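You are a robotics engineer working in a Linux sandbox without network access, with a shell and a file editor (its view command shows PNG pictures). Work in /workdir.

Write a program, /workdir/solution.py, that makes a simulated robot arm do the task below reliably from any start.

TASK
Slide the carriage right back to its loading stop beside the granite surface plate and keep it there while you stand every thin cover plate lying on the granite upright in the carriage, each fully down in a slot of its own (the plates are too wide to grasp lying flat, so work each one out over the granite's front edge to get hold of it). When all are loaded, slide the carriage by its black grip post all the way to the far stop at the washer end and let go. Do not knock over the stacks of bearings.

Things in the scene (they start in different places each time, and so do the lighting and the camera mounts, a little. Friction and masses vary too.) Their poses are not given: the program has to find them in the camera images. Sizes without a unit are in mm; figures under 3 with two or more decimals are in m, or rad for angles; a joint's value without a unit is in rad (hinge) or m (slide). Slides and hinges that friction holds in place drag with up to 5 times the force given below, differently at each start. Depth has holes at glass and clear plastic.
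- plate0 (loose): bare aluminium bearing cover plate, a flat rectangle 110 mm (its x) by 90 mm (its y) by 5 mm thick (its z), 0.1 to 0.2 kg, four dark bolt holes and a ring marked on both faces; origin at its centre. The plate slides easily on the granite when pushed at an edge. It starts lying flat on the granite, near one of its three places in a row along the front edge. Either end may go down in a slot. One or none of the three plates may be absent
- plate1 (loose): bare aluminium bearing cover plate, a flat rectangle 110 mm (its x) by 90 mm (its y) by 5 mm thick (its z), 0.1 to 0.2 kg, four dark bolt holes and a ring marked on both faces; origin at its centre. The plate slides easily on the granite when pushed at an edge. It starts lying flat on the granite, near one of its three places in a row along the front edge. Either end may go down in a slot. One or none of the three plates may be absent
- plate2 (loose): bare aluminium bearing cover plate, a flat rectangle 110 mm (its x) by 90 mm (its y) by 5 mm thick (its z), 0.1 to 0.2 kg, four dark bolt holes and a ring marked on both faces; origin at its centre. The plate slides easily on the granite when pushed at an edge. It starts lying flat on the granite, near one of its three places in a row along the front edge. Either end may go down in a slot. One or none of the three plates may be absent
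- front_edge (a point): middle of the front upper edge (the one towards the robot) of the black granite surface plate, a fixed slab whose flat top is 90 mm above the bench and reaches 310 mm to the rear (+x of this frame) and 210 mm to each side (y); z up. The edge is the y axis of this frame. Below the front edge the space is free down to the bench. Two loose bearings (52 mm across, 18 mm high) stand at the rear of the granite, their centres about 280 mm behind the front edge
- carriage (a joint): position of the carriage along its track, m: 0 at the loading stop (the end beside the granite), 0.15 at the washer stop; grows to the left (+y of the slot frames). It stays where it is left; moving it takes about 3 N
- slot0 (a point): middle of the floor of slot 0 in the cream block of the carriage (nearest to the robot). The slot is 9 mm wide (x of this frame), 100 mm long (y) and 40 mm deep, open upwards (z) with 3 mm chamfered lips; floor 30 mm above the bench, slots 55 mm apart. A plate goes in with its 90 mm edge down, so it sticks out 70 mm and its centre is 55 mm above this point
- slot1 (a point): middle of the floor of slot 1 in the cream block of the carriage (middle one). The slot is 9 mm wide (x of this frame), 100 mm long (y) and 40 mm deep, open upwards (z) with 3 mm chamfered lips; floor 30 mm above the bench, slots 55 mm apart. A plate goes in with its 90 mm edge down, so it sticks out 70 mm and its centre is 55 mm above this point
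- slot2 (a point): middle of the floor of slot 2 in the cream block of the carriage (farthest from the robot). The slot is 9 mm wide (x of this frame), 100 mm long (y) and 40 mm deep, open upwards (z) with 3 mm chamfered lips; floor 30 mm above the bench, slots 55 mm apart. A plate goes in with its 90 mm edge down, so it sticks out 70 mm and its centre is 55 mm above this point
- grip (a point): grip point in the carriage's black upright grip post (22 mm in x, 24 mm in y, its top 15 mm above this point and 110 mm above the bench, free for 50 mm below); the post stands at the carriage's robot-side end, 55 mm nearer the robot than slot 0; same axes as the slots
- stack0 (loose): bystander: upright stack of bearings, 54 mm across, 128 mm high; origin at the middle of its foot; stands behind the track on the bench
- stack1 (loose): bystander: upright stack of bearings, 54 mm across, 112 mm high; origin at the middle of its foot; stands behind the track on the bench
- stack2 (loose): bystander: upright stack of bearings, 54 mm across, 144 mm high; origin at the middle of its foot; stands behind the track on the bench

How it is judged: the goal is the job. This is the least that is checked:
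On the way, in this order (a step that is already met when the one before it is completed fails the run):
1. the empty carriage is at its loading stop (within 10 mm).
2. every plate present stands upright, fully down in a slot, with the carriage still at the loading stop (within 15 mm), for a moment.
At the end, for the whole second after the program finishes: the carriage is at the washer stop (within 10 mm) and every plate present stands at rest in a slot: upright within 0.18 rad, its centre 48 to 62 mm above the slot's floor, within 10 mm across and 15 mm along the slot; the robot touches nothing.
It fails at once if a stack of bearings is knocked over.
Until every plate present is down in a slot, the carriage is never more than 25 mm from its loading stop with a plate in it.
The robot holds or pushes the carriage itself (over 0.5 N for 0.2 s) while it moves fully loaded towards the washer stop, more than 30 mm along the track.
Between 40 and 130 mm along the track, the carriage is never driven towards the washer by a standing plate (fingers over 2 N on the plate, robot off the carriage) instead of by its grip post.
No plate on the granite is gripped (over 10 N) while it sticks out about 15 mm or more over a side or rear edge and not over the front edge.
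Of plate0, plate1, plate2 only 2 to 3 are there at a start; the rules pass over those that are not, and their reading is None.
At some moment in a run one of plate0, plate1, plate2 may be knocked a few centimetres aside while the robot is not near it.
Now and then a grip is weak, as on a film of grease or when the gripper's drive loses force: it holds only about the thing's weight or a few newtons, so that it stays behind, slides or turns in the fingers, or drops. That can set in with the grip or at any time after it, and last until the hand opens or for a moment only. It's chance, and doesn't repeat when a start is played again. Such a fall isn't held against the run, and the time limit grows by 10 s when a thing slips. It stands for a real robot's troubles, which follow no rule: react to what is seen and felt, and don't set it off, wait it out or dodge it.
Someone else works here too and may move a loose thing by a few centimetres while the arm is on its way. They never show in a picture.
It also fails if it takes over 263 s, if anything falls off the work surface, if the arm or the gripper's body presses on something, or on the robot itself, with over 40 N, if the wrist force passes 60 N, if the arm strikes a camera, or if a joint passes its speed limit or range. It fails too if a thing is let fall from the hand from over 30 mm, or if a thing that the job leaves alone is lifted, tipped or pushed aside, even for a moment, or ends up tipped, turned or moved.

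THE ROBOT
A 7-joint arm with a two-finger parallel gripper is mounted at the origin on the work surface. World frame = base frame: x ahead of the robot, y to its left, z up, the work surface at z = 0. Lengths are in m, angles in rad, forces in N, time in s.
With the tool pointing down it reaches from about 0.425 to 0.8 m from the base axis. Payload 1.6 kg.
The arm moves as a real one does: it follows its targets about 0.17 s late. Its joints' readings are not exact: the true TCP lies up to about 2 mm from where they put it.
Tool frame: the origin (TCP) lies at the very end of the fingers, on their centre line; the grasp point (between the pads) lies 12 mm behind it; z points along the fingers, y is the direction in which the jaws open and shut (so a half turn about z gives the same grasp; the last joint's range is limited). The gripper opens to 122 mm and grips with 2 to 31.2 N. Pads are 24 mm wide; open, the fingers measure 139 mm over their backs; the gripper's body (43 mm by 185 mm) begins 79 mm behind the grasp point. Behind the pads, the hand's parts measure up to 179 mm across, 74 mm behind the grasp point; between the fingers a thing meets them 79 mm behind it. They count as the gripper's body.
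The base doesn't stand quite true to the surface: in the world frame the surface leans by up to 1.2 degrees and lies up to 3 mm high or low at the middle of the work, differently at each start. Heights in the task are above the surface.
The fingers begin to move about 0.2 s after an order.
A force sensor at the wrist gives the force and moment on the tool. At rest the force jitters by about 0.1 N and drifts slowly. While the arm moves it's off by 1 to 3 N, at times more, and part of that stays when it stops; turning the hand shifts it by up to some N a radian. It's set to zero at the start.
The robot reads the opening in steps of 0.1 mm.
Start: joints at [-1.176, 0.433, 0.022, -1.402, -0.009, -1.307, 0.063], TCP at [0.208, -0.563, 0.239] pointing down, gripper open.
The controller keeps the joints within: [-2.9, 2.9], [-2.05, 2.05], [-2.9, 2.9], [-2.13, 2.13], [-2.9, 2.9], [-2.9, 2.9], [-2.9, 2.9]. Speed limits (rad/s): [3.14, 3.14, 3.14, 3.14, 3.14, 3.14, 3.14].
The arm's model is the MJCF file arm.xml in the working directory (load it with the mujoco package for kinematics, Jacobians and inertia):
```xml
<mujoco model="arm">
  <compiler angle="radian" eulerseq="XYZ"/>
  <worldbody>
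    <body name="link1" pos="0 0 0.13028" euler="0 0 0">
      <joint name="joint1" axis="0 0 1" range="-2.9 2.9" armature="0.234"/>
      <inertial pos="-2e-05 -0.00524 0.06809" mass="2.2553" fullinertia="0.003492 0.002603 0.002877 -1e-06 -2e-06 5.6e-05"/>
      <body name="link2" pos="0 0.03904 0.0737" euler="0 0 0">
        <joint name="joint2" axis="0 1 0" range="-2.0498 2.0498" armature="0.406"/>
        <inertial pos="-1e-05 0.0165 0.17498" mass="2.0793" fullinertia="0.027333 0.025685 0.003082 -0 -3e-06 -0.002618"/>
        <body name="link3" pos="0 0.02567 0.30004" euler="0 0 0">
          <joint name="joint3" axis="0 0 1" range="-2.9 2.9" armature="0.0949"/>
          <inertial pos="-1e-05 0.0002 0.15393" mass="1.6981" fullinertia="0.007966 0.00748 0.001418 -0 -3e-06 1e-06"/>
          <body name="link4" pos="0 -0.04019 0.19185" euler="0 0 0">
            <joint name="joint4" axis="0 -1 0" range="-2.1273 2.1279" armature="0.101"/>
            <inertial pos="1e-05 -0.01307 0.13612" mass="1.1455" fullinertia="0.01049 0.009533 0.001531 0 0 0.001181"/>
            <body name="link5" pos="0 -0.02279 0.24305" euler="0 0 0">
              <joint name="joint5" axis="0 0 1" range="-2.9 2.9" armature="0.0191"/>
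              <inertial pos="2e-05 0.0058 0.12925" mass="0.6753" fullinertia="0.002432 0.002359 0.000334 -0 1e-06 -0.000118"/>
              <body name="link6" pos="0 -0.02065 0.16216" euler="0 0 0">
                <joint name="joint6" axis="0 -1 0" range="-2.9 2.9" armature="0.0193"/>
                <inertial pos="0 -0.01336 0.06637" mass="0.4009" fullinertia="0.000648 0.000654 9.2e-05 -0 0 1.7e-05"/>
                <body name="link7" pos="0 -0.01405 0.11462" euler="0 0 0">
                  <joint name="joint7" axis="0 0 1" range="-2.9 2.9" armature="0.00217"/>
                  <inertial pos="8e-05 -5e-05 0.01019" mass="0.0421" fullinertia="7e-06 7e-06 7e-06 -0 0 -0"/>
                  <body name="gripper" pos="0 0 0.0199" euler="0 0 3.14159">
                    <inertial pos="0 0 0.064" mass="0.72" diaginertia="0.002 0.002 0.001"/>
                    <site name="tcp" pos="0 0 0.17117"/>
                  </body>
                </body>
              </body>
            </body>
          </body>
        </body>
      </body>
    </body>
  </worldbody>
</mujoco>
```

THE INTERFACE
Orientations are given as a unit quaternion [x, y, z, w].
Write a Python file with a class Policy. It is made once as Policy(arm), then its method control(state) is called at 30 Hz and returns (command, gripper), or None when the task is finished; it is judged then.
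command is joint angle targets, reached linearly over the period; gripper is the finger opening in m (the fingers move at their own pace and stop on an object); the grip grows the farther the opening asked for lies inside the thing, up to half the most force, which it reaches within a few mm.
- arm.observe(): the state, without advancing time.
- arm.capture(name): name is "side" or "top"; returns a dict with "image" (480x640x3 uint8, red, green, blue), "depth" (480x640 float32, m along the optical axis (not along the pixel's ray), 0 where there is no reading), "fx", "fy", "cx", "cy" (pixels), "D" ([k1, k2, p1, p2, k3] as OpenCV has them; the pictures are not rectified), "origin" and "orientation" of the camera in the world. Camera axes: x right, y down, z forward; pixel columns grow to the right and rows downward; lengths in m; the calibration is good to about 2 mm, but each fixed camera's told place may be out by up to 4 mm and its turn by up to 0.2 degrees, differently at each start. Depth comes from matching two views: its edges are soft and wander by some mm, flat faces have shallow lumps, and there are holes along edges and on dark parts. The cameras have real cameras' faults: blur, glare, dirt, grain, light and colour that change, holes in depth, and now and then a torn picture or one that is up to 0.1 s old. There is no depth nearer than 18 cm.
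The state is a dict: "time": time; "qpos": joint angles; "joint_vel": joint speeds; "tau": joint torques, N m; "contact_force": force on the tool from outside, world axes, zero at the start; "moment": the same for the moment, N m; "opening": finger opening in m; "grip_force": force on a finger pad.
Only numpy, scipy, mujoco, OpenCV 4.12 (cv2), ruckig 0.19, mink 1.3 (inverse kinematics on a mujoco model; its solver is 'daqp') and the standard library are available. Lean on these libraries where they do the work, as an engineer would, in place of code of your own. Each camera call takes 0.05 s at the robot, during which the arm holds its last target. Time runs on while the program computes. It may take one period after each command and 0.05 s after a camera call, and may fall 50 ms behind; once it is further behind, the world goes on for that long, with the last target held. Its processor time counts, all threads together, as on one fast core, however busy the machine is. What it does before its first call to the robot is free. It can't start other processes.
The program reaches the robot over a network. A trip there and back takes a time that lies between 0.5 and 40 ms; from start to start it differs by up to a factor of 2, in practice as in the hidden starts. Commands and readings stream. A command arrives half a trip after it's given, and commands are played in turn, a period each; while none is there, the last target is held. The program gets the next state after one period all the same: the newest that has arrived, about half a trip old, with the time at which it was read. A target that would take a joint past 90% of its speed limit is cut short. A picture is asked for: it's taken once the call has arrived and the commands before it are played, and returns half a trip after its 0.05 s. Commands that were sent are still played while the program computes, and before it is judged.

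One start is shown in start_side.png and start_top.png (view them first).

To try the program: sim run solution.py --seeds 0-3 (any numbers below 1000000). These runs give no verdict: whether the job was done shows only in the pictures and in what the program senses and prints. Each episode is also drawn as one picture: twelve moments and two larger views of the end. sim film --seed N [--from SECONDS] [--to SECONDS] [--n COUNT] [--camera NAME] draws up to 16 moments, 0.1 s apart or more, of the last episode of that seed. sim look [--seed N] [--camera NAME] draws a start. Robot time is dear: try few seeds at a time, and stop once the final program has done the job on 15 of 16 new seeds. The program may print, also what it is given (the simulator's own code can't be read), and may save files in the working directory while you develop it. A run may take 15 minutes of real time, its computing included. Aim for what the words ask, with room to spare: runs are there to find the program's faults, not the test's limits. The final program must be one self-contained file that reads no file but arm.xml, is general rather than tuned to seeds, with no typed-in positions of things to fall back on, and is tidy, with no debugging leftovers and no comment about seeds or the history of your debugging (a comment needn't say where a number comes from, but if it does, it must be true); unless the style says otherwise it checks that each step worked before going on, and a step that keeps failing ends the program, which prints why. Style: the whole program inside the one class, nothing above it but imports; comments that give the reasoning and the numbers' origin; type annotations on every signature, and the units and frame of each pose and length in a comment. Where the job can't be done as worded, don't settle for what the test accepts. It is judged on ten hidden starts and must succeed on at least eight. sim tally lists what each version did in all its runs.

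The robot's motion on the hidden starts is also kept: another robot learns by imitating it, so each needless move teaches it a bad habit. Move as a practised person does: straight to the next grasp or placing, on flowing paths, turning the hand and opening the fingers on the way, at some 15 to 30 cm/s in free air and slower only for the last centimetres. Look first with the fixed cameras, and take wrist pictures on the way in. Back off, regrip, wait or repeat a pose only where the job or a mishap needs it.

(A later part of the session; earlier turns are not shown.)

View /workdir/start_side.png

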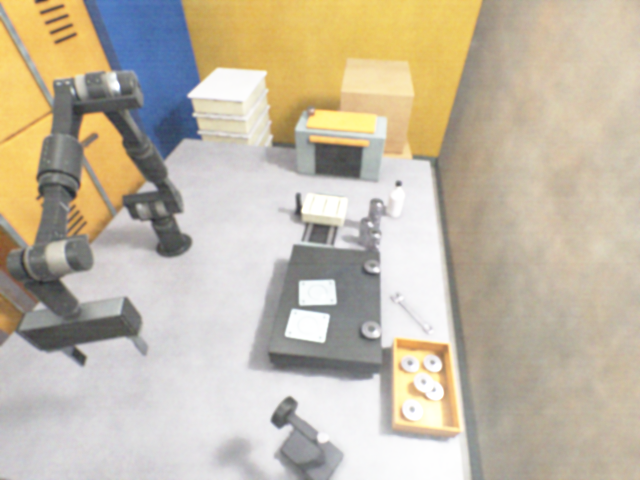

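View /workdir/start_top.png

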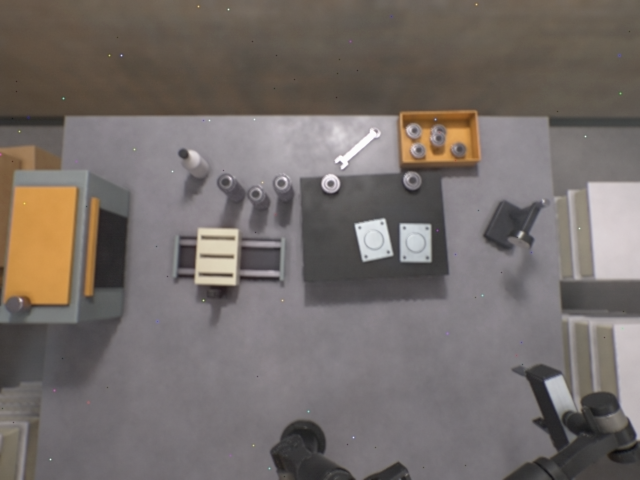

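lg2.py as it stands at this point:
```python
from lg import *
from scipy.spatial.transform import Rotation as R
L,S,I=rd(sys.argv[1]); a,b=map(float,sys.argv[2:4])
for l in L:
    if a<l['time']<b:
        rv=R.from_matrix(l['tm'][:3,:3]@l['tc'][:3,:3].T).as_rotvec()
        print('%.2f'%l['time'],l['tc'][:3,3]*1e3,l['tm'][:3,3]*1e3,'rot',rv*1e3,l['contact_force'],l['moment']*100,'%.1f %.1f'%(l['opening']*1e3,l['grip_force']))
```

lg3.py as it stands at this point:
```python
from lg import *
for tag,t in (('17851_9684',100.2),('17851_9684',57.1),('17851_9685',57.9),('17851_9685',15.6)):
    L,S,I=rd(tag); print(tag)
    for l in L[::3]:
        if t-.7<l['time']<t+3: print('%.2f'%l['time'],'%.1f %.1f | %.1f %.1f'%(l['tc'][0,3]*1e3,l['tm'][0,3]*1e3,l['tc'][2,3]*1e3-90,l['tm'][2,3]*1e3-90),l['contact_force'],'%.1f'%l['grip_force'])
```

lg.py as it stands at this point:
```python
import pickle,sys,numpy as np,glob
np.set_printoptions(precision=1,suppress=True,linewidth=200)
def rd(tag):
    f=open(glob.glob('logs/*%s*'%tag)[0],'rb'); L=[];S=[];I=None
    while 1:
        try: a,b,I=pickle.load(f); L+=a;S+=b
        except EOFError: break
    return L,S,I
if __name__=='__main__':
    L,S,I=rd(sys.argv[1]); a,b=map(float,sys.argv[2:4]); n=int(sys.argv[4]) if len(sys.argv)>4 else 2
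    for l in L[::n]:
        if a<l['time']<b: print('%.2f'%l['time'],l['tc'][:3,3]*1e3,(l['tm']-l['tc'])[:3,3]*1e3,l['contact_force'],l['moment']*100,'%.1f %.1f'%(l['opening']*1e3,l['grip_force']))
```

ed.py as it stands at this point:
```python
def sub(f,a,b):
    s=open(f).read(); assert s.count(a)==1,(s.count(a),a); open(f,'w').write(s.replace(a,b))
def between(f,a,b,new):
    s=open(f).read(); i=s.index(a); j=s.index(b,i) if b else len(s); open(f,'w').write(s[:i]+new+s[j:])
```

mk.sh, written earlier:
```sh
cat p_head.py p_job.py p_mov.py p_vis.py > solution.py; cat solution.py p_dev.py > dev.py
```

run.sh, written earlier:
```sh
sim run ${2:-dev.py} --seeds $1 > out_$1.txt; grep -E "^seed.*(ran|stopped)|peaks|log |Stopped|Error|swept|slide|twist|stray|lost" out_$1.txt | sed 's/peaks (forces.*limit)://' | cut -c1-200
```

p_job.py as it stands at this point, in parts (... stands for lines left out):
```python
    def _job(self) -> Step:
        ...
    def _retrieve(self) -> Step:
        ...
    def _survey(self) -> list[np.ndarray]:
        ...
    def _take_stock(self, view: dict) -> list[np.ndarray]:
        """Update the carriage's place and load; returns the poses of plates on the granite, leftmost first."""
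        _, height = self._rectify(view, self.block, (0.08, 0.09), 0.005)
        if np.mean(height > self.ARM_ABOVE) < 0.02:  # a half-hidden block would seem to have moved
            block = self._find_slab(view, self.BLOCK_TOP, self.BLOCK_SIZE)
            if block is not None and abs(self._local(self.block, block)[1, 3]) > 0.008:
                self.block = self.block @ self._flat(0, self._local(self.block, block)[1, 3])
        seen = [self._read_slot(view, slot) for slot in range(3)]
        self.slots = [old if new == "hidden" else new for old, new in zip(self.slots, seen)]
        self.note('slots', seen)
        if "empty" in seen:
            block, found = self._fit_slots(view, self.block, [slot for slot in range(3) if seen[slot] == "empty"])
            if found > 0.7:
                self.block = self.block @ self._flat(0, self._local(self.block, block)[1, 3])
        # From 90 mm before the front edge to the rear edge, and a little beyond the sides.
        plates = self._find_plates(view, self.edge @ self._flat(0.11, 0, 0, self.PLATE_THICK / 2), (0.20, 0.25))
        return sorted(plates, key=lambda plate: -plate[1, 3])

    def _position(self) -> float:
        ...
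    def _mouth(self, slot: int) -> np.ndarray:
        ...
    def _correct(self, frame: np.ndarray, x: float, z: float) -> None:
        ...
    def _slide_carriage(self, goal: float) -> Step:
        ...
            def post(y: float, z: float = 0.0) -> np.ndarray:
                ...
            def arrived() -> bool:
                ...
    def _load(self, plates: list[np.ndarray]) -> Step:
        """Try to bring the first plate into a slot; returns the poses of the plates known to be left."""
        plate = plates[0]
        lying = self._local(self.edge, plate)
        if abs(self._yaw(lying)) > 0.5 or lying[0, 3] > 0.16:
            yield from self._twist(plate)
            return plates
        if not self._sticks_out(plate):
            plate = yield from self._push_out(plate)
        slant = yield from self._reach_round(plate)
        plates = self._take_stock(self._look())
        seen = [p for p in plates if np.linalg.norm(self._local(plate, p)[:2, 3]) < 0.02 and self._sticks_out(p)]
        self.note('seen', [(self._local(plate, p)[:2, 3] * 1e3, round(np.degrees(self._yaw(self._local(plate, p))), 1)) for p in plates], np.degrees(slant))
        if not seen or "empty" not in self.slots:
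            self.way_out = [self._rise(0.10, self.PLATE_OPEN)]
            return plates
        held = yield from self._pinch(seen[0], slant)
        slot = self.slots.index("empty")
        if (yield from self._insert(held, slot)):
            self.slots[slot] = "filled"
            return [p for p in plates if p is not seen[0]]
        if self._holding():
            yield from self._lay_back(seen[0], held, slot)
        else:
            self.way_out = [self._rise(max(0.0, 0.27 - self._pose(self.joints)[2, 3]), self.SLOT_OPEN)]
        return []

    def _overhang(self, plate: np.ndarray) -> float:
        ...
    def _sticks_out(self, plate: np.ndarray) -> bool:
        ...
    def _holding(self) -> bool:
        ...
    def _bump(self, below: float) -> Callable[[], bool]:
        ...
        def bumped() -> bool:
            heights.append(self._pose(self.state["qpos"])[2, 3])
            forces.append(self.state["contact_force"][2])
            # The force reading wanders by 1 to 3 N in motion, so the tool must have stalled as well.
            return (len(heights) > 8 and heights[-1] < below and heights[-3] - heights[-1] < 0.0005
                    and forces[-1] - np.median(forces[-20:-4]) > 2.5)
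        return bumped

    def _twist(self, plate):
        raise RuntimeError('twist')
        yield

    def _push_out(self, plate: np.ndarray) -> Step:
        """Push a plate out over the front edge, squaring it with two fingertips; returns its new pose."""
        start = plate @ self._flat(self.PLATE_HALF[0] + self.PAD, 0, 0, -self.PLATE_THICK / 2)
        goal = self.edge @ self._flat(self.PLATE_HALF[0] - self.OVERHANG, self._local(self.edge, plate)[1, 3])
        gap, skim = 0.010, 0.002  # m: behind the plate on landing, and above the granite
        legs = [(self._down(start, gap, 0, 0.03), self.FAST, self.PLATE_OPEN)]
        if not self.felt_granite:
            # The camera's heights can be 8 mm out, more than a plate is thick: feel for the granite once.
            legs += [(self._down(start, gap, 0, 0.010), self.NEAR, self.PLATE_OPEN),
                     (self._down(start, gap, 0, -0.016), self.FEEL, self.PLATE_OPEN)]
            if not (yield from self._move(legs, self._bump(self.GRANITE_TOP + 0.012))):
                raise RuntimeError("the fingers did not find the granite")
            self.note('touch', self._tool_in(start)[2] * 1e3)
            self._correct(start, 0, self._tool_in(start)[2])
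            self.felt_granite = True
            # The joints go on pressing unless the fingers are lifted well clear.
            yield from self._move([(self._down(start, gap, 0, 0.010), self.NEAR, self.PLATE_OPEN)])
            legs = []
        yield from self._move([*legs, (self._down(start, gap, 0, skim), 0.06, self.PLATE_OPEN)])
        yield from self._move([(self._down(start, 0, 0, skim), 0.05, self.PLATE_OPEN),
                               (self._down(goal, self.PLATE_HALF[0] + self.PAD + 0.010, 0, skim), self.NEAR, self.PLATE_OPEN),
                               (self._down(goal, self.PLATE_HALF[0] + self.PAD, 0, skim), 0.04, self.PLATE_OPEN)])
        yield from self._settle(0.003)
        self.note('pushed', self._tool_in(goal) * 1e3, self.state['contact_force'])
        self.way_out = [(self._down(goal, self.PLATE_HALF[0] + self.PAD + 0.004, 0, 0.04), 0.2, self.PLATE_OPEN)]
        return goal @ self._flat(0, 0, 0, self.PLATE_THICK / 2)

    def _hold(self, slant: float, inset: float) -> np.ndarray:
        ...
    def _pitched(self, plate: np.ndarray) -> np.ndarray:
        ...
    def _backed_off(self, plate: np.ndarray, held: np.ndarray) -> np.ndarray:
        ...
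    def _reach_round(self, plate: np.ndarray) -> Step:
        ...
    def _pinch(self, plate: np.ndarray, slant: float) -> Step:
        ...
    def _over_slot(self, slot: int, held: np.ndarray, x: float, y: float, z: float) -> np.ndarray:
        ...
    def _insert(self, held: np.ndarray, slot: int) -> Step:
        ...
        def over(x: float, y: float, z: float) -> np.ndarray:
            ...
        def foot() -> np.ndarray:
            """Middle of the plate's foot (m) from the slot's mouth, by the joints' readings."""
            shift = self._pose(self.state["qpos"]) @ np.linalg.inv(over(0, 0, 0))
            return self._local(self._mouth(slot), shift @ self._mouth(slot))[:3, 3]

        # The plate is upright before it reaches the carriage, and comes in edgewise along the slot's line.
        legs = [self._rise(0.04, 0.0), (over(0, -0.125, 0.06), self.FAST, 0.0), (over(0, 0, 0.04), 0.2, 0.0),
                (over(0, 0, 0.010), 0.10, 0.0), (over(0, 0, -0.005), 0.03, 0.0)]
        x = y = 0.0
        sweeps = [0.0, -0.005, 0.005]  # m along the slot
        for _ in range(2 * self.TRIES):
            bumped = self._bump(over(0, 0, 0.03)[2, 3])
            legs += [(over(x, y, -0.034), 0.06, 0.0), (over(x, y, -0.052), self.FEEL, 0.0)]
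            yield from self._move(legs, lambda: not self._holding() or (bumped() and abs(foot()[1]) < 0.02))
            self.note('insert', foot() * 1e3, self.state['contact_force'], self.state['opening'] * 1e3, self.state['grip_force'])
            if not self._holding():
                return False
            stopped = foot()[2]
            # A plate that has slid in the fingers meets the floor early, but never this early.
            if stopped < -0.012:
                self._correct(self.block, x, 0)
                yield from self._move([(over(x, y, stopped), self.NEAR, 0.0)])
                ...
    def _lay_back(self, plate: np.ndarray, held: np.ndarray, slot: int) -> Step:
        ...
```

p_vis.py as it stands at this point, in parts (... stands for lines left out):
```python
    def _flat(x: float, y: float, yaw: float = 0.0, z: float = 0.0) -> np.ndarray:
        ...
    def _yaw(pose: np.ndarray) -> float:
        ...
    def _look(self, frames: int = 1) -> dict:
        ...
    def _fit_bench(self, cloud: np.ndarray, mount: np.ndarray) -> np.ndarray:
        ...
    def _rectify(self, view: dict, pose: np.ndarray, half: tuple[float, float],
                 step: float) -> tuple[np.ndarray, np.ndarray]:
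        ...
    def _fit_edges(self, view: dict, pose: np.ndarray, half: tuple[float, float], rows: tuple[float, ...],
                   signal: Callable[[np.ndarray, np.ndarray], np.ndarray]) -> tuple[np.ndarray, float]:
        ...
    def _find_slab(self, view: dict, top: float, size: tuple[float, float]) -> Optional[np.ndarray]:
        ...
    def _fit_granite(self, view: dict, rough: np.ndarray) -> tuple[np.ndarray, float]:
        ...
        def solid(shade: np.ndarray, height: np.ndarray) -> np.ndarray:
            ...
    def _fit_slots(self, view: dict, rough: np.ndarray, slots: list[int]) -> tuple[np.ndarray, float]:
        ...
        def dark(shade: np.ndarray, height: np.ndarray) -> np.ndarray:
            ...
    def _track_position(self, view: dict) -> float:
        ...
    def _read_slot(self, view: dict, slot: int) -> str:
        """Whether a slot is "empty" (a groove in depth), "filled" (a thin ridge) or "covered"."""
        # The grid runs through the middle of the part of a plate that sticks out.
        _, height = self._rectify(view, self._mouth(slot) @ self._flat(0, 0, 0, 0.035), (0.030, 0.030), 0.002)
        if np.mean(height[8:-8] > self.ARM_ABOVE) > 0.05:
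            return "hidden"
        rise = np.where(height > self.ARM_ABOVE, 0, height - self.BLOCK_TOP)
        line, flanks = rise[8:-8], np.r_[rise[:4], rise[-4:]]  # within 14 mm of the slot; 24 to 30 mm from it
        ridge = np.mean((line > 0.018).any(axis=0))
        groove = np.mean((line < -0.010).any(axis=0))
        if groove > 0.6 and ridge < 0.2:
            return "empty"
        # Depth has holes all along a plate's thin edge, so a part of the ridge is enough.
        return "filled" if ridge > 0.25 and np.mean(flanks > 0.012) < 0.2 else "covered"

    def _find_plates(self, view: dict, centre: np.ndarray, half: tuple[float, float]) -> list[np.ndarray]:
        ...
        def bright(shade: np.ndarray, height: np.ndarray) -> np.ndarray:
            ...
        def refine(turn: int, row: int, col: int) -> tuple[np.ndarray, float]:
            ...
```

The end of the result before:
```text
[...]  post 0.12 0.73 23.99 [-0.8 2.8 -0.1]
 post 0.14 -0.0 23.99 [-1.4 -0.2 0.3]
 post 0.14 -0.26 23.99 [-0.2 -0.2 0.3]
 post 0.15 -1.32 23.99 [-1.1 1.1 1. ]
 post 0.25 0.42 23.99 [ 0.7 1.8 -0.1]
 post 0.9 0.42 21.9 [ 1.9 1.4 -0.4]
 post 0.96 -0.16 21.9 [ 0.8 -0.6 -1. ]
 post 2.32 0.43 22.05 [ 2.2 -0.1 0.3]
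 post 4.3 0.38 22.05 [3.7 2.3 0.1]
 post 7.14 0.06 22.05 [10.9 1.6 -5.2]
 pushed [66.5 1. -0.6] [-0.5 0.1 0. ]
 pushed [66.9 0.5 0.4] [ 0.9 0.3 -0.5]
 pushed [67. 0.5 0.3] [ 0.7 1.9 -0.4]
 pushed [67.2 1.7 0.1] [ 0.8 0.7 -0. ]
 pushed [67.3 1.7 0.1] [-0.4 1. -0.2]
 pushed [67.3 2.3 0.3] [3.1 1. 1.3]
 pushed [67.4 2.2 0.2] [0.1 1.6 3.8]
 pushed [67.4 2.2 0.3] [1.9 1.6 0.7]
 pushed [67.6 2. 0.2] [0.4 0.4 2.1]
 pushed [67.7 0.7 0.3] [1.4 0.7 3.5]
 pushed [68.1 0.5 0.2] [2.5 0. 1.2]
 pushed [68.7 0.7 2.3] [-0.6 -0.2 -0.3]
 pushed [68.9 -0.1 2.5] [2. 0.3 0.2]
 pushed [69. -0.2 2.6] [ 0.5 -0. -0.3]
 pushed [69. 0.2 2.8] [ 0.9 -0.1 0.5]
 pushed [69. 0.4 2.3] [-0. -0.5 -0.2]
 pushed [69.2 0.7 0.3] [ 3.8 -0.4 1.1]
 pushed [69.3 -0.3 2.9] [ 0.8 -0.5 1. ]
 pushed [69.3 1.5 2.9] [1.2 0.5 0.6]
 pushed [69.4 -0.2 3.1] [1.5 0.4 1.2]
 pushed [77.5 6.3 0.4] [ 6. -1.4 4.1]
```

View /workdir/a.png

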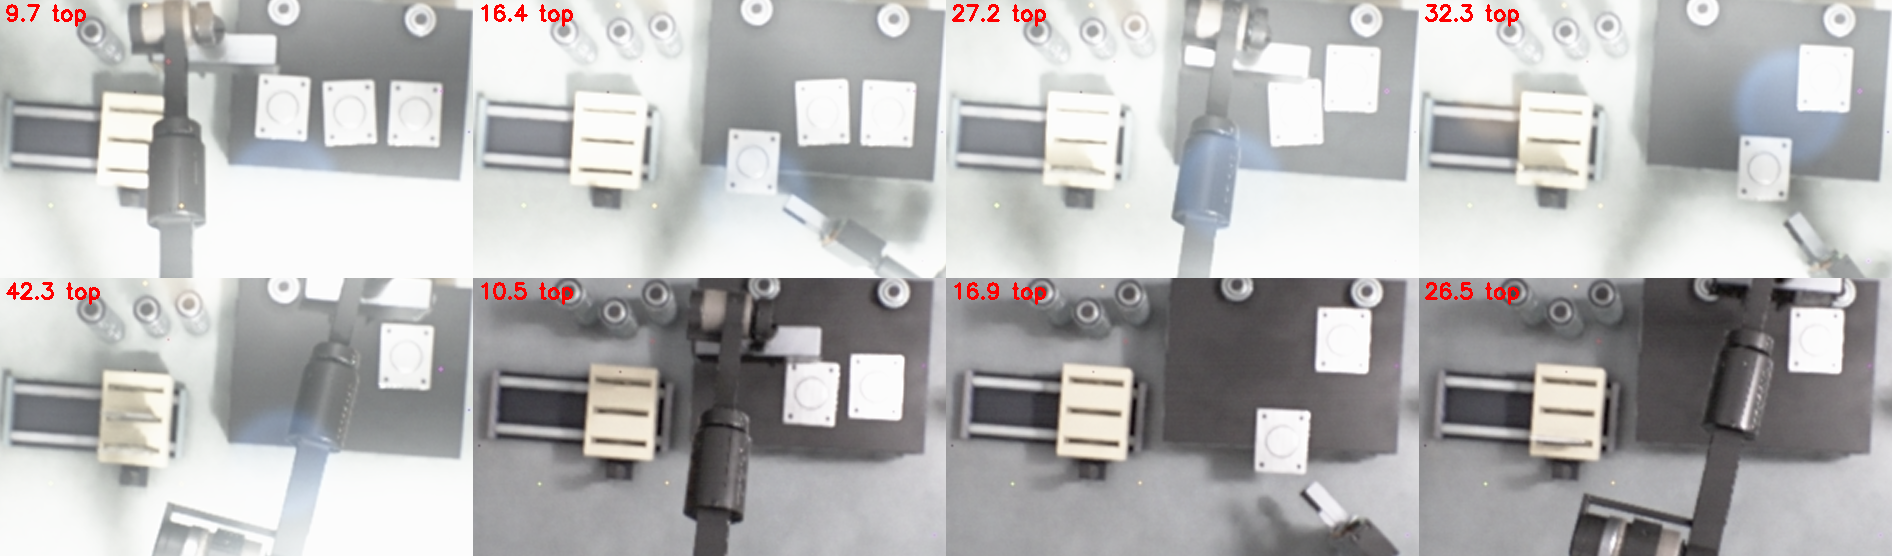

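```bash
cd /workdir; grep -n -B14 -A8 "25.9 -34.6" out_2,6-12.txt | cut -c1-170; grep -n -B3 -A4 "77.5" out_2,6-12.txt | cut -c1-170;  grep -n "^seed.*ran" out_2,6-12.txt
```

```text
152-    22.3 insert [  0.5   0.8 -39.4] [-0.3 -0.6  2.1] 4.92 15.59
153-    25.1 slots ['filled', 'empty', 'empty']
154-    25.1 stock 2 ['filled', 'empty', 'empty'] 2.06
155-    28.1 pushed [67.6  2.   0.2] [0.4 0.4 2.1]
156-    30.2 slots ['filled', 'empty', 'empty']
157-    30.2 seen [(array([-2.3,  5.3]), np.float64(-0.2)), (array([  80.7, -120.1]), np.float64(5.5))] 30.0
158-    32.0 pinch 4.92 15.54 [-0.  -0.8 -0.1] [-0.9 -2.3 -0.7]
159-    36.7 insert [  0.9   0.5 -39.7] [-0.2 -0.5  2.8] 4.92 15.6
160-    39.9 slots ['filled', 'filled', 'empty']
161-    39.9 stock 1 ['filled', 'filled', 'empty'] 1.83
162-    42.2 pushed [67.4  2.2  0.2] [0.1 1.6 3.8]
163-    44.2 slots ['filled', 'filled', 'empty']
164-    44.2 seen [(array([-2.8, -1.2]), np.float64(-0.2))] 25.0
165-    46.1 pinch 4.92 15.56 [-0.9 -1.1 -0.6] [-1.5 -2.5 -0.9]
166:    51.4 insert [  2.2  25.9 -34.6] [-2.7  5.3 24.1] 5.07 15.65
167-    54.1 slots ['filled', 'filled', 'filled']
168-    54.1 stock 0 ['filled', 'filled', 'filled'] 2.19
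169-    56.1 post -0.04 -2.63 23.99 [-0.6  1.9  0.4]
170-    58.3 slide 2.19 152.24 True [-4.1 -9.8 10.1] -0.47
171-seed 10: ran (62.78 s, 0.17 s of it while the program computed)
172-  peaks (forces smoothed over 0.04 s; joint_speed as a share of its limit): {'wrist_N': 21.62, 'joint_speed': 0.49}; upsets: ['plate1 knocked at 24.8 s']
173-  printed:
174-    log 18554_16735
193-    37.0 insert [  0.6   0.5 -40.8] [-0.5 -0.3  2.9] 4.92 15.6
194-    40.1 slots ['filled', 'filled', 'empty']
195-    40.1 stock 1 ['filled', 'filled', 'empty'] -0.57
196:    43.7 pushed [77.5  6.3  0.4] [ 6.  -1.4  4.1]
197-    45.8 slots ['filled', 'filled', 'empty']
198-    45.8 seen [(array([-0.3,  5.8]), np.float64(0.1))] 25.0
199-    47.6 pinch 5.07 15.44 [-0.9  0.   0.1] [-1.7 -2.3 -0.9]
200-    52.3 insert [  0.6   0.2 -39.3] [ 0.3 -0.1  1.5] 4.92 15.59
1:seed 2: ran (61.53 s, 0.19 s of it while the program computed)
35:seed 6: ran (62.12 s, 0.18 s of it while the program computed)
69:seed 7: ran (62.48 s, 0.18 s of it while the program computed)
103:seed 8: ran (61.8 s, 0.18 s of it while the program computed)
137:seed 9: ran (61.58 s, 0.17 s of it while the program computed)
171:seed 10: ran (62.78 s, 0.17 s of it while the program computed)
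205:seed 11: ran (43.72 s, 0.19 s of it while the program computed)
235:seed 12: ran (27.92 s, 0.17 s of it while the program computed)
```

```bash
cd /workdir; python lg2.py 18554_16732 49.0 52.4 | awk 'NR%3==0'; sed -i 's/^for tag,t in .*/for tag,t in (("18554_16735",41),("18554_16732",25.8)):/' lg3.py; python lg3.py | pr -2 -t -w 130
```

```text
49.09 [630.7 170.2 176.9] [629.1 162.7 195.6] rot [ 5.8  0.1 15.7] [ 0.4  0.8 -0.2] [-17.5  -4.3   0.8] 4.9 15.6
49.19 [630.7 170.5 168.3] [629.1 169.9 188.1] rot [ 3.4 -0.1 11.8] [ 0.4 -0.  -1. ] [-28.3  -7.8  -0.8] 4.9 15.6
49.29 [630.6 170.4 162.1] [629.6 171.5 179.2] rot [1.7 1.1 5. ] [ 1.   0.6 -1.2] [-28.6  -6.2  -0.8] 4.9 15.6
49.39 [630.6 170.4 158. ] [630.1 170.4 170.4] rot [0.1 1.7 0.7] [-0.6 -0.6 -1.1] [-32.2  -6.7   0.7] 4.9 15.6
49.49 [630.6 170.4 154.9] [630.6 169.3 163.7] rot [-0.2  1.7 -1.9] [ 0.   0.9 -2.5] [-32.8  -6.5  -0.4] 4.9 15.6
49.59 [630.6 170.4 151.8] [631.  168.3 159.2] rot [-0.2  1.1 -3.7] [ 0.7  0.1 -1.5] [-31.7  -8.3   0.4] 4.9 15.6
49.69 [630.6 170.4 148.2] [631.4 167.3 155.8] rot [-0.1  0.4 -5.2] [ 0.  -0.4 -1.5] [-30.4  -6.3   0.5] 4.9 15.6
49.79 [630.7 170.5 143.6] [631.8 166.4 152.6] rot [-0.   0.  -6.6] [ 0.5 -0.4 -1.9] [-31.2  -6.5  -0.1] 4.9 15.6
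49.89 [630.7 170.5 138.1] [632.  166.4 149.3] rot [-0.6 -1.2 -6.3] [ 0.3 -0.9  1.6] [-28.9  -8.5  -1.1] 4.9 15.6
49.99 [630.8 170.5 132.1] [631.7 169.2 147.8] rot [ 3.6 -2.2 -2.1] [-0.   0.4  5.3] [ 4.8 -3.3  1.1] 4.9 15.6
50.09 [630.7 170.5 126.3] [631.1 175.4 143.7] rot [13.1 -1.5 -0.1] [0.8 2.  6.3] [47.5 -2.3 -1.5] 4.9 15.6
50.19 [630.7 170.5 121.3] [628.6 183.  137.6] rot [16.  -4.6 21.5] [0.3 3.8 5.7] [63.5 -7.2  4.5] 4.9 15.6
50.29 [630.6 170.4 117.6] [629.  184.4 133.9] rot [19.  -3.1 14.5] [-0.6  4.9  7.9] [98.8  8.6  0.8] 4.9 15.6
50.39 [630.6 170.4 115.2] [628.7 187.2 129.5] rot [22.3 -3.5 17.3] [-0.2  6.4  8.4] [125.2   7.2  -1.1] 4.9 15.6
50.49 [630.6 170.4 113.1] [628.3 189.7 126.2] rot [25.  -3.5 19.6] [-0.6  7.6  9. ] [144.1  12.2  -2.6] 4.9 15.6
50.59 [630.6 170.4 111.1] [628.  191.4 123.6] rot [26.7 -3.4 21.2] [-0.7  8.3  8.4] [153.8  11.4  -0.6] 4.9 15.6
50.69 [630.6 170.4 109.1] [627.9 191.6 121.2] rot [26.9 -4.5 23.9] [-0.7  8.1  8.6] [158.6  10.6  -1.7] 4.9 15.6
50.79 [630.6 170.4 107.1] [627.8 192.6 119.4] rot [27.9 -4.4 24.6] [-0.8  8.3 10.3] [168.   15.2  -1.1] 4.9 15.6
50.89 [630.6 170.4 105.1] [628.4 192.8 119.1] rot [28.9 -3.2 18. ] [-1.4  7.6 12.8] [184.6  27.1   3.9] 4.9 15.6
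50.99 [630.6 170.4 103.2] [628.8 193.1 118.8] rot [30.1 -2.5 13.5] [-1.3  6.7 15.3] [199.2  45.5   7.9] 4.9 15.6
51.09 [630.6 170.4 101.7] [629.1 193.2 118.5] rot [31.3 -2.8 11.5] [-2.   6.4 18.7] [215.6  62.   10.4] 4.9 15.6
51.19 [630.6 170.4 100.9] [629.5 193.4 118.3] rot [32.4 -3.5  9.8] [-2.5  5.7 21.3] [228.4  77.4  12.5] 4.9 15.6
51.29 [630.6 170.4 100.7] [630.  193.6 118.2] rot [33.2 -4.5  8.6] [-2.7  5.2 23.1] [236.7  87.2  14.5] 5.1 15.6
51.39 [630.6 170.4 100.7] [630.2 193.7 118.1] rot [33.6 -5.3  8. ] [-2.7  5.3 24.1] [241.4  90.3  14.5] 5.1 15.6
51.49 [630.6 170.4 101.5] [630.3 193.7 118. ] rot [33.7 -5.6  7.8] [-3.   5.1 24.4] [241.   95.   15.1] 5.1 15.7
51.59 [630.6 170.4 105.1] [630.4 193.7 118. ] rot [33.6 -5.7  7.8] [-3.2  5.1 24.4] [240.3  95.   15.8] 5.1 15.7
51.69 [630.6 170.4 111. ] [630.4 193.7 118. ] rot [33.6 -5.7  7.7] [-3.1  5.  24.3] [239.8  96.3  15.8] 5.1 15.7
51.79 [630.6 170.4 115.9] [629.4 193.6 118. ] rot [33.8 -2.9  9.4] [-2.9  5.5 23.2] [239.6  73.8  10.7] 4.9 15.6
51.89 [630.6 170.4 117.8] [628.9 193.4 118.2] rot [32.2 -1.4 12.3] [-0.7  6.8 15.3] [213.6  17.3  -4.7] 4.9 15.6
51.99 [630.6 170.4 118. ] [628.  192.4 118.5] rot [29.3 -3.6 25.8] [ 0.5  6.8 11.3] [175.2 -10.1  -5.2] 4.9 15.6
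52.09 [630.6 170.4 118. ] [627.6 191.9 118.6] rot [27.6 -2.  27.4] [ 1.2  6.8 10. ] [159.9 -23.1  -6.3] 4.9 15.6
52.19 [630.6 170.4 118. ] [627.5 191.8 118.7] rot [27.1 -1.3 27.2] [1.2 6.8 9.8] [157.9 -22.4  -5.6] 4.9 15.6
52.29 [630.6 170.4 118. ] [627.5 185.8 115. ] rot [ 7.4  3.6 15.7] [-0.2  1.4  1.6] [-9.8 -5.9 -7.3] 7.2 0.0
52.39 [630.6 170.4 118. ] [629.5 170.6 113.6] rot [-1.7  0.7 10.5] [0.8 0.4 1.2] [-10.4  -5.3   4.8] 22.9 0.0
18554_16735							 18554_16732
40.39 659.3 657.4 | 67.7 74.1 [-0.4 -1.2  0.2] 0.0		 25.27 648.1 648.9 | 69.9 71.6 [-0.3 -0.  -1. ] 0.0
40.49 663.1 658.9 | 62.4 72.0 [-0.1 -0.6  0.2] 0.0		 25.37 649.4 648.8 | 68.5 70.8 [-0.   0.3  0.2] 0.0
40.59 668.6 659.9 | 54.2 69.2 [-1.   1.6  1.1] 0.0		 25.47 653.8 648.8 | 63.9 70.5 [0.1 0.5 0.2] 0.0
40.69 674.6 663.5 | 44.8 64.3 [ 0.1 -0.1  1.8] 0.0		 25.57 661.5 648.8 | 55.6 70.6 [-0.6  0.7 -0.6] 0.0
40.79 679.3 668.2 | 35.7 56.6 [-0.8 -0.1  1.6] 0.0		 25.67 670.4 651.9 | 45.3 68.6 [0.3 2.3 0.7] 0.0
40.89 682.0 673.1 | 27.7 47.4 [ 1.  -0.9  0.6] 0.0		 25.77 677.7 659.7 | 35.4 61.3 [-1.3 -0.5  0.3] 0.0
40.99 683.0 678.3 | 21.0 37.8 [-1.6 -1.7 -0.4] 0.0		 25.87 681.8 666.4 | 27.1 51.8 [-0.7  0.7 -0.5] 0.0
41.09 683.1 678.0 | 14.9 29.2 [-0.3 -1.4  0. ] 0.0		 25.97 683.2 674.1 | 20.4 41.9 [ 1.6  1.7 -0. ] 0.0
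41.19 683.1 678.1 | 9.2 22.5 [-1.  -2.9 -0.7] 0.0		 26.07 683.3 677.0 | 14.3 33.4 [ 0.1 -0.7 -0.5] 0.0
41.29 683.0 682.3 | 4.9 16.7 [-0.4  0.1	 0.6] 0.0		 26.17 683.3 680.8 | 8.7 25.3 [ 1.1  0.6 -1. ] 0.0
41.39 683.0 686.5 | 2.6 13.6 [-0.9 -1.7 -0.8] 0.0		 26.27 683.2 682.3 | 4.5 18.3 [ 0.4  0.8 -1. ] 0.0
41.49 682.9 686.9 | 2.0 9.3 [-0.2 -0.8 -0.7] 0.0		 26.37 683.2 685.0 | 2.5 13.4 [ 0.8  0.2 -0.1] 0.0
41.59 682.9 684.7 | 2.0 5.3 [-0.2 -1.8 -0.5] 0.0		 26.47 683.1 685.4 | 2.0 8.9 [1.2 0.9 0.5] 0.0
41.69 682.6 683.4 | 2.0 3.6 [ 0.1 -1.3 -0.5] 0.0		 26.57 683.1 684.5 | 2.0 5.0 [ 0.2  0.7 -0.4] 0.0
41.79 681.0 682.7 | 2.0 2.9 [ 0.2 -0.4 -0.5] 0.0		 26.67 682.8 684.0 | 2.0 3.4 [-0.2  0.2 -0.4] 0.0
41.89 677.2 682.0 | 2.0 2.0 [-0.1 -0.9 -0.2] 0.0		 26.77 681.2 683.7 | 2.0 2.7 [-0.4  0.7 -0.6] 0.0
41.99 670.5 681.2 | 2.1 0.5 [ 0.8 -0.3	4.1] 2.2		 26.87 677.4 683.1 | 2.0 2.0 [ 0.  1. -0.] 0.0
42.09 660.9 680.6 | 2.1 0.4 [ 2.  -2.4	7.9] 3.8		 26.97 670.7 681.4 | 2.0 0.0 [0.9 2.1 8.6] 6.3
42.19 649.5 678.1 | 2.1 0.5 [ 5.7 -2.7	5.6] 3.0		 27.07 661.1 680.8 | 2.1 0.0 [ 4.1 -1.5	 5.2] 2.6
42.29 637.5 671.1 | 2.1 0.5 [ 5.6 -3.5	2.5] 2.2		 27.17 649.7 676.1 | 2.1 0.1 [ 6.  -0.9	 0.9] 0.7
42.39 625.6 662.7 | 2.1 0.5 [ 7.1 -2.1	3. ] 1.9		 27.27 637.9 667.6 | 2.1 0.1 [ 5.6 -0.5	 1.1] 1.2
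42.49 613.7 651.9 | 2.1 0.5 [ 6.3 -1.5	3.8] 2.7		 27.37 626.0 656.9 | 2.1 0.2 [ 5.5 -1.6	 1.5] 0.0
42.59 602.7 640.3 | 2.1 0.4 [ 7.4 -2.8	3.6] 2.9		 27.47 614.9 645.1 | 2.1 0.2 [ 2.  -1.6	 4.4] 2.5
42.69 594.0 628.5 | 2.0 0.4 [ 5.9 -1.2	3.6] 2.9		 27.57 605.9 633.3 | 2.0 0.2 [ 2.  -1.7	 2.4] 0.3
42.79 588.3 617.3 | 2.0 0.4 [ 5.4 -1.2	4.5] 2.8		 27.67 599.8 622.2 | 2.0 0.1 [2.6 0.5 1.9] 0.1
42.89 585.1 608.1 | 2.0 0.4 [ 5.5 -1.1	3.6] 2.7		 27.77 596.2 612.0 | 2.0 0.1 [1.9 2.2 1.5] 1.0
42.99 583.5 601.4 | 2.0 0.4 [ 5.1 -0.5	4.5] 2.7		 27.87 594.4 604.3 | 2.0 0.1 [1.3 1.5 2.7] 2.3
43.09 583.0 597.3 | 2.0 0.4 [ 5.4 -1.	3.8] 2.7		 27.97 593.8 598.0 | 2.0 0.2 [-0.3  1.5	 2.1] 1.3
43.19 583.0 595.1 | 2.0 0.4 [ 5.7 -0.7	3.8] 2.7		 28.07 593.8 595.1 | 2.0 0.2 [1.2 1.8 0.4] 1.2
43.29 583.0 594.2 | 2.0 0.4 [ 5.9 -1.	4.3] 2.7		 28.17 593.8 593.4 | 2.6 0.3 [1.  1.4 0.4] 0.3
43.39 583.0 594.0 | 2.0 0.4 [ 5.8 -1.6	4.3] 2.7		 28.27 594.4 592.4 | 6.9 0.3 [ 1.   1.4 -0.4] 0.4
43.49 583.0 593.9 | 2.0 0.4 [ 6.  -1.4	4.2] 2.7		 28.37 595.0 592.1 | 17.2 0.8 [ 1.3  0.6 -0.7] 0.3
43.59 583.0 593.9 | 2.0 0.4 [ 5.9 -1.4	4.3] 2.7		 28.47 592.7 589.9 | 29.8 3.6 [-0.2  0.4 -1.1] 0.2
43.69 583.0 593.9 | 2.0 0.4 [ 6.  -1.4	4.1] 2.8		 28.57 585.3 590.8 | 38.6 13.1 [ 1.1  0.6 -2.4] 0.0
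43.79 583.2 593.9 | 3.4 0.4 [ 5.9 -1.4	4.2] 2.8		 28.67 574.5 590.9 | 43.1 25.7 [0.7 0.8 0.1] 0.0
43.89 583.9 593.9 | 9.7 0.4 [ 6.  -1.5	4. ] 2.6		 28.77 562.7 585.7 | 46.3 36.2 [-0.6  1.   1.4] 0.0
43.99 583.9 592.3 | 21.5 0.4 [ 3.9 -0.7	 3.4] 2.6
```

```bash
cd /workdir; cat > an7.py <<'E'
from lg import *
import re
for f in sys.argv[1:]:
  tag=None
  for line in open(f):
    m=re.match(r'\s+log (\S+)',line)
    if m: tag=m[1]; L,S,I=rd(tag); T=np.array([l['time'] for l in L]); Z=np.array([l['tm'][2,3] for l in L])
    m=re.match(r'\s+([\d.]+) insert \[(.*?)\]',line)
    if m:
      t=float(m[1]); fz=float(m[2].split()[2])/1e3
      if fz>-.02: continue
      i=np.searchsorted(T,t-.05); z0=Z[i]-fz; j=i
      while Z[j]<z0+.001: j-=1
      E=np.array([(L[k]['tm']-L[k]['tc'])[:2,3] for k in range(j-15,j+16,3)])*1e3
      print(tag,t,'y',E[:,1],'x',E[3:8,0])
E
python an7.py out_2,6-12.txt
```

```text
18497_15125 22.4 y [-4.3 -1.6 -0.9 -0.7 -0.7 -0.5 -0.4 -0.4 -0.3 -0.2 -0.1] x [-0.1  0.1  0.1  0.1  0.1]
18497_15125 36.7 y [-5.2 -2.1 -1.4 -1.2 -1.1 -1.  -0.9 -0.3 -0.1 -0.   0.1] x [-0.2  0.   0.2  0.2  0. ]
18497_15125 51.6 y [-4.6 -2.2 -1.6 -1.3 -1.1 -0.5 -0.2 -0.2 -0.   0.   0.1] x [0.5 0.4 0.3 0.2 0.1]
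18497_15122 22.4 y [0.5 2.7 1.2 0.4 0.6 0.6 0.6 0.6 0.7 0.7 0.6] x [-0.3 -0.2 -0.2 -0.2 -0.2]
18497_15122 36.7 y [0.6 2.2 1.4 0.5 0.7 0.9 1.  0.9 0.7 0.4 0.2] x [-0.4 -0.3 -0.2 -0.2 -0.2]
18497_15122 51.7 y [ 1.2  1.  -0.5 -0.4 -0.3 -0.4 -0.3 -0.4 -0.2 -0.2 -0.1] x [-0.1  0.   0.1  0.1  0.1]
18497_15123 22.8 y [-3.5 -1.3 -0.9 -0.7 -0.6 -0.5 -0.4 -0.3 -0.2 -0.2 -0.2] x [0.  0.2 0.2 0.1 0.1]
18497_15123 37.0 y [-4.  -1.7 -1.4 -1.2 -1.2 -1.  -0.4 -0.2 -0.1  0.   0. ] x [0.1 0.2 0.2 0.1 0.1]
18497_15123 51.9 y [-4.  -2.  -1.6 -1.4 -1.1 -0.5 -0.3 -0.2 -0.1  0.   0.1] x [-0.   0.1  0.1  0.1  0.1]
18497_15124 22.6 y [0.4 1.7 1.5 1.1 1.  0.9 0.9 0.6 0.4 0.2 0.1] x [-0.4 -0.3 -0.2 -0.3 -0.2]
18497_15124 36.6 y [1.4 1.2 1.3 0.8 0.7 0.6 0.6 0.6 0.7 0.7 0.3] x [-0.4 -0.2 -0.1 -0.1 -0.1]
18497_15124 51.2 y [ 1.2  1.4 -0.2 -1.  -1.3 -1.2 -1.3 -1.2 -0.5 -0.2  0. ] x [-0.2  0.1  0.2  0.3  0.3]
18554_16732 22.3 y [ 1.9  1.5  0.9  0.3 -0.6 -1.6 -2.6 -3.3 -2.2 -1.5 -0.8] x [-0.2  0.2  0.5  0.8  0.9]
18554_16732 36.7 y [ 1.9  1.9  0.8 -0.2 -1.2 -2.1 -2.8 -3.5 -3.1 -1.5 -0.8] x [-0.3  0.2  0.6  0.8  1. ]
18554_16732 51.4 y [ 0.4  0.9 -0.4 -1.5 -2.5 -3.4 -4.3 -3.2  0.5  7.2 13.4] x [0.1 0.5 0.9 1.2 1.4]
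18554_16735 22.4 y [-2.5 -0.3 -0.9 -0.5 -0.2 -0.4 -0.2 -0.2 -0.3 -0.1 -0.3] x [0.  0.1 0.1 0.1 0.1]
18554_16735 37.0 y [-1.   0.2 -0.1  0.2  0.   0.3  0.1  0.2  0.1  0.3  0.2] x [-0.2 -0.  -0.   0.  -0. ]
18554_16735 52.3 y [ 1.   0.2 -0.8 -0.5 -0.7 -0.5 -0.7 -0.5 -0.7 -0.4  0.1] x [-0.1  0.1  0.1  0.1  0.1]
18560_16889 24.3 y [-2.7 -2.2 -1.8 -1.8 -2.2 -2.9 -3.1 -1.1  1.6  3.   3.2] x [0.3 0.6 0.9 0.9 1.3]
18560_16889 39.1 y [-1.4 -2.3 -3.6 -4.5 -2.1 -0.5 -1.3 -0.8 -0.5 -0.3 -0.1] x [0.9 0.6 1.1 0.8 0.5]
18560_16892 23.2 y [-2.8 -2.5 -2.8 -4.  -4.2 -2.1 -0.7 -0.5 -0.2 -0.   0.3] x [0.6 0.8 0.5 0.1 0.1]
```

```bash
cd /workdir; python - <<'E'
from lg import *
L,S,I=rd('18554_16732')
for l in L[::3]:
    if 48<l['time']<50: print('%.2f'%l['time'],(l['cmd']-L[np.searchsorted([x['time'] for x in L],49.9)]['cmd'])*1e3,(l['qpos']-l['cmd'])*1e3)
E
```

```text
48.02 [-330.8 -183.7   -0.  -151.8   85.4   59.2 -435.9] [-110.8  -62.3    0.2 -157.8  153.7  124.8 -289.8]
48.12 [-279.6 -139.8   -0.   -60.    30.4  -32.3 -307.5] [-112.6  -85.3    0.7 -189.6  138.6  165.3 -288.3]
48.23 [-230.8  -92.1   -0.    33.5  -10.1 -126.5 -192.6] [-111.2 -102.4    1.7 -209.7  114.6  191.1 -273.6]
48.33 [-188.7  -57.6   -0.    96.7  -31.6 -188.5 -109.9] [-103.2  -96.5    3.5 -186.4   80.5  169.3 -229.9]
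48.42 [-153.9  -44.7   -0.   115.3  -36.8 -202.5  -63.5] [ -88.5  -65.8    6.5 -118.9   44.8   99.6 -164. ]
48.52 [-123.1  -45.4   -0.   106.7  -34.2 -186.7  -37.5] [ -74.2  -31.2    6.7  -47.8   16.4   23.9 -103.7]
48.62 [ -92.8  -47.8   -0.    94.5  -30.3 -165.5  -15.1] [-65.7 -11.2   6.7  -7.2   1.6 -22.2 -69.7]
48.73 [ -62.5  -48.9   -0.    84.2  -26.7 -144.8    7.8] [-61.8  -5.    6.7   6.8  -3.9 -42.9 -56.3]
48.83 [ -33.9  -48.5   -0.    75.4  -23.3 -124.8   29. ] [-58.6  -5.2   6.6  15.6  -7.2 -47.5 -50.5]
48.92 [ -12.5  -45.8   -0.    66.3  -20.1 -105.4   42.6] [-50.1  -7.4   6.6  17.2  -7.9 -48.7 -40. ]
49.02 [ -1.9 -40.4  -0.   55.4 -16.9 -86.4  44.5] [-31.7 -12.8   6.6  20.3  -7.2 -46.4 -21.5]
49.12 [  0.6 -33.3  -0.   43.7 -13.9 -68.5  37.8] [-12.7 -16.    7.3  23.3  -6.1 -44.1  -1.4]
49.23 [  0.5 -26.9  -0.   33.7 -11.2 -53.9  30.1] [ -3.2 -16.2   5.1  23.1  -6.6 -38.7  10.6]
49.33 [  0.4 -22.3  -0.   27.1  -9.3 -43.9  24.6] [ -0.5 -13.2   2.7  18.7  -5.7 -30.4  14.6]
49.42 [  0.4 -19.2  -0.   22.8  -8.1 -37.3  21. ] [ -0.9  -9.4   0.8  13.3  -4.6 -21.8  11.9]
49.52 [  0.3 -16.5  -0.   19.3  -7.  -31.8  18. ] [ -2.2  -7.    0.2   9.8  -3.4 -16.1   9.3]
49.62 [  0.3 -13.7  -0.   15.7  -5.8 -26.   14.8] [ -3.7  -6.3  -0.    8.7  -2.9 -13.9   8.1]
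49.73 [  0.2 -10.2  -0.   11.3  -4.3 -19.   10.9] [ -5.2  -7.   -0.1   9.1  -3.  -14.4   8.4]
49.83 [  0.1  -5.5  -0.    6.   -2.3 -10.2   5.8] [ -6.6  -8.9  -0.1  10.6  -3.6 -17.    9.8]
49.92 [0. 0. 0. 0. 0. 0. 0.] [ -4.8 -11.8  -0.5  13.9  -3.9 -21.2  13.1]
```

```bash
cd /workdir; python - <<'E'
from ed import *
sub('p_job.py','abs(foot()[1]) < 0.02','abs(foot()[1]) < 0.05')
sub('p_job.py','yield from self._move([(over(x, y, stopped), self.NEAR, 0.0)])','yield from self._move([(over(x, foot()[1], stopped), self.NEAR, 0.0)])  # take the strain off')
sub('p_job.py','gap, skim = 0.010, 0.002 ','gap, skim = 0.010, 0.0025 ')
sub('p_job.py','return sorted(plates, key=lambda plate: -plate[1, 3])','''return sorted(plates, key=lambda plate: (self._hemmed_in(plate, plates), -plate[1, 3]))

    def _hemmed_in(self, plate: np.ndarray, plates: list[np.ndarray]) -> bool:
        """Whether another plate lies in this one's way out, or sticks out where the hand comes in."""
        for other in plates:
            x, y = (self._local(self.edge, other) - self._local(self.edge, plate))[:2, 3]
            if (x < -0.04 and abs(y) < 0.095) or (-0.20 < y < -0.04 and self._overhang(other) > 0):
                return True
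        return False''')
between('p_job.py','        lying = self._local(self.edge, plate)','        slant = yield','''        if not self._sticks_out(plate):
            # Pushing needs a plate that is fairly square, and room for the fingers behind it: the loose
            # bearings begin 254 mm behind the edge, and the fingers end 89 mm behind the plate's centre.
            lying = self._local(self.edge, plate)
            behind = [self._local(plate, other)[:2, 3] for other in plates[1:]]
            room = lying[0, 3] < 0.155 and not any(0.04 < x < 0.16 and abs(y) < 0.09 for x, y in behind)
            goal = self.edge @ self._flat(self.PLATE_HALF[0] - self.OVERHANG, np.clip(lying[1, 3], -0.155, 0.155))
            if room and abs(self._yaw(lying)) < 0.4:
                yield from self._push_out(plate, goal)
            else:
                yield from self._drag(plate, goal)
            plate = goal @ self._flat(0, 0, 0, self.PLATE_THICK / 2)
''')
between('p_job.py','    def _twist','        start = plate @','''    def _drag(self, plate: np.ndarray, goal: np.ndarray) -> Step:
        """Press two fingertips on a plate and draw it to a goal (the pose of the middle of its underside).

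        The pads hold better on the plate than the plate does on what it lies on.
        """
        self.note('drag', self._local(self.edge, plate)[:2, 3], np.degrees(self._yaw(self._local(self.edge, plate))))
        top = plate @ self._flat(0, 0, 0, self.PLATE_THICK / 2)
        behind = 0.015  # m behind the centre, so as not to tip it over the granite's edge
        legs = [(self._down(top, behind, 0, 0.04), self.FAST, self.PLATE_OPEN),
                (self._down(top, behind, 0, 0.008), self.NEAR, self.PLATE_OPEN),
                (self._down(top, behind, 0, -0.018), self.FEEL, self.PLATE_OPEN)]
        if not (yield from self._move(legs, self._bump(top[2, 3] + 0.015))):
            raise RuntimeError("the fingers did not find the plate's top")
        press = self.PLATE_THICK + self._tool_in(top)[2] - 0.002  # m; the arm gives some 2 N a mm downwards
        # It is squared up 60 mm short of the goal, while all of it still has support.
        short = min(0.06, np.linalg.norm(self._local(goal, plate)[:2, 3]))
        yield from self._move([(self._down(goal, behind + short, 0, press), 0.10, self.PLATE_OPEN),
                               (self._down(goal, behind + 0.010, 0, press), 0.10, self.PLATE_OPEN),
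                               (self._down(goal, behind, 0, press), 0.04, self.PLATE_OPEN)])
        yield from self._settle(0.004)
        self.note('dragged', self._tool_in(goal) * 1e3, self.state['contact_force'])
        self.way_out = [self._rise(0.04, self.PLATE_OPEN)]

    def _push_out(self, plate: np.ndarray, goal: np.ndarray) -> Step:
        """Push a plate by its rear edge to a goal (as in _drag); two fingertips square it on the way."""
''')
sub('p_job.py','''        goal = self.edge @ self._flat(self.PLATE_HALF[0] - self.OVERHANG, self._local(self.edge, plate)[1, 3])
''','')
sub('p_job.py','''0.04), 0.2, self.PLATE_OPEN)]
        return goal @ self._flat(0, 0, 0, self.PLATE_THICK / 2)
''','''0.04), 0.2, self.PLATE_OPEN)]
''')
sub('p_job.py','''        if not seen or "empty" not in self.slots:
''','''        if not seen or self._hemmed_in(seen[0], plates) or "empty" not in self.slots:
            self.felt_granite &= bool(seen)  # the fingers may have passed over it
''')
sub('p_vis.py','if np.mean(height[8:-8] > self.ARM_ABOVE) > 0.05:','if (height[6:-6] > self.ARM_ABOVE).any():')
E
sh mk.sh; sed -i 's/twist|/drag|/' run.sh; sh run.sh 11-18
```

```text
seed 11: ran (111.25 s, 0.16 s of it while the program computed)
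   {'wrist_N': 17.38, 'joint_speed': 0.8}; upsets: ['plate2 knocked at 22.5 s']
    log 18780_22688
    6.7 slide 50.02 -1.16 True [ 0.6 12.7  6.6] -0.4
    22.8 swept [-2.8  1.  -9.8] -3.84 0.0
    41.9 drag [ 0.2 -0.1] 0.94
    46.3 dragged [31.1  5.6  4.6] [ 7.7 -1.3  9. ]
    50.6 drag [ 0.1 -0.1] 59.53
    55.4 dragged [29.8  4.8  4.7] [ 7.4 -1.1  9.3]
    59.6 drag [ 0.1 -0.1] 49.16
    63.9 dragged [30.   4.2  4.7] [ 7.2 -1.6  9.4]
    68.1 drag [ 0.  -0.1] 40.63
    72.0 dragged [30.   3.2  4.8] [ 7.4 -1.8  9.6]
    78.7 drag [ 0.  -0.1] 34.73
    84.1 dragged [28.6  4.1  4.7] [ 7.1 -1.4  9.6]
    90.8 drag [ 0.  -0.1] 28.38
    96.0 dragged [28.7  3.5  4.7] [ 7.2 -2.   9.3]
    102.6 drag [ 0.  -0.1] 25.11
    107.8 dragged [28.6  3.3  4.7] [ 6.8 -2.6  9.5]
    Stopped at 109.8 s: only 2 of 3 plates are loaded after repeated tries
seed 12: ran (116.86 s, 0.16 s of it while the program computed)
   {'wrist_N': 19.91, 'joint_speed': 0.74}; upsets: ['plate0 knocked at 16.5 s']
    log 18780_22692
    7.3 slide 91.99 -0.88 True [-0.6 15.8  7.6] 0.1
    26.5 drag [ 0.2 -0.1] 0.53
    31.1 dragged [30.   5.2  5.4] [ 5.8 -0.6 10.5]
    35.4 drag [ 0.1 -0.1] 39.8
    39.4 dragged [29.3  3.5  5.5] [ 6.1 -1.6  9.9]
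    46.0 drag [ 0.  -0.1] 36.84
    51.2 dragged [27.9  2.7  5.4] [ 6.3 -0.8 10. ]
    74.6 drag [ 0.1 -0.2] 1.15
    79.6 dragged [31.   3.6  0.4] [ 8.3 -1.6  8.8]
    84.7 drag [ 0.1 -0.1] -85.67
    90.7 dragged [31.2  3.7  0.4] [ 7.9 -2.1  8.6]
    95.8 drag [ 0.1 -0.1] -87.91
    102.2 dragged [33.1  7.5  0.3] [ 8.2 -0.7  9. ]
    107.3 drag [ 0.1 -0.1] -83.49
    113.3 dragged [31.6  5.3  0.3] [ 8.  -1.2  8.7]
    Stopped at 115.5 s: only 2 of 2 plates are loaded after repeated tries
seed 13: ran (47.04 s, 0.14 s of it while the program computed)
   {'wrist_N': 24.57, 'joint_speed': 0.46}
    log 18780_22690
    7.1 slide 95.0 0.24 True [-3.3 13.3 11. ] -0.51
    43.7 slide -0.33 149.57 True [ -8.2 -11.9  14. ] 1.14
seed 14: ran (62.15 s, 0.12 s of it while the program computed)
   {'wrist_N': 17.04, 'joint_speed': 0.56}; upsets: ['plate2 knocked at 46.0 s']
    log 18780_22689
    6.9 slide 91.0 -0.38 True [-2.  10.1  9. ] -0.54
    58.9 slide 0.25 150.28 True [ -1.2 -10.3   8.4] 0.64
seed 15: ran (47.84 s, 0.15 s of it while the program computed)
   {'wrist_N': 21.01, 'joint_speed': 0.61}; upsets: ['plate1 knocked at 32.9 s']
    log 18827_24498
    7.0 slide 95.0 -1.65 True [-1.4 13.5  8.8] -0.5
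    44.5 slide -0.98 149.02 True [ -5.5 -13.6  11.1] 0.75
seed 16: ran (60.38 s, 0.17 s of it while the program computed)
   {'wrist_N': 17.65, 'joint_speed': 0.42}
    log 18839_25079
    6.6 slide 72.0 -1.45 True [-4.2 11.9 10. ] -0.28
    57.2 slide -1.29 148.9 True [ -0.3 -11.7   7.5] 0.21
seed 17: ran (61.54 s, 0.17 s of it while the program computed)
   {'wrist_N': 22.05, 'joint_speed': 0.44}; upsets: ['plate1 knocked at 38.8 s']
    log 18874_26510
    6.9 slide 69.99 -0.92 True [-4.9 15.3 11.5] -0.28
    58.2 slide -0.16 149.89 True [ -1.6 -15.4   9.4] 0.41
seed 18: ran (63.48 s, 0.16 s of it while the program computed)
   {'wrist_N': 23.23, 'joint_speed': 0.62}; upsets: ['plate1 knocked at 7.5 s']
    log 18883_26906
    6.9 slide 62.98 -0.73 True [ 1.5 14.9  8.8] -0.25
    60.1 slide -1.29 148.63 True [ -4.2 -15.5  13. ] 0.62
```

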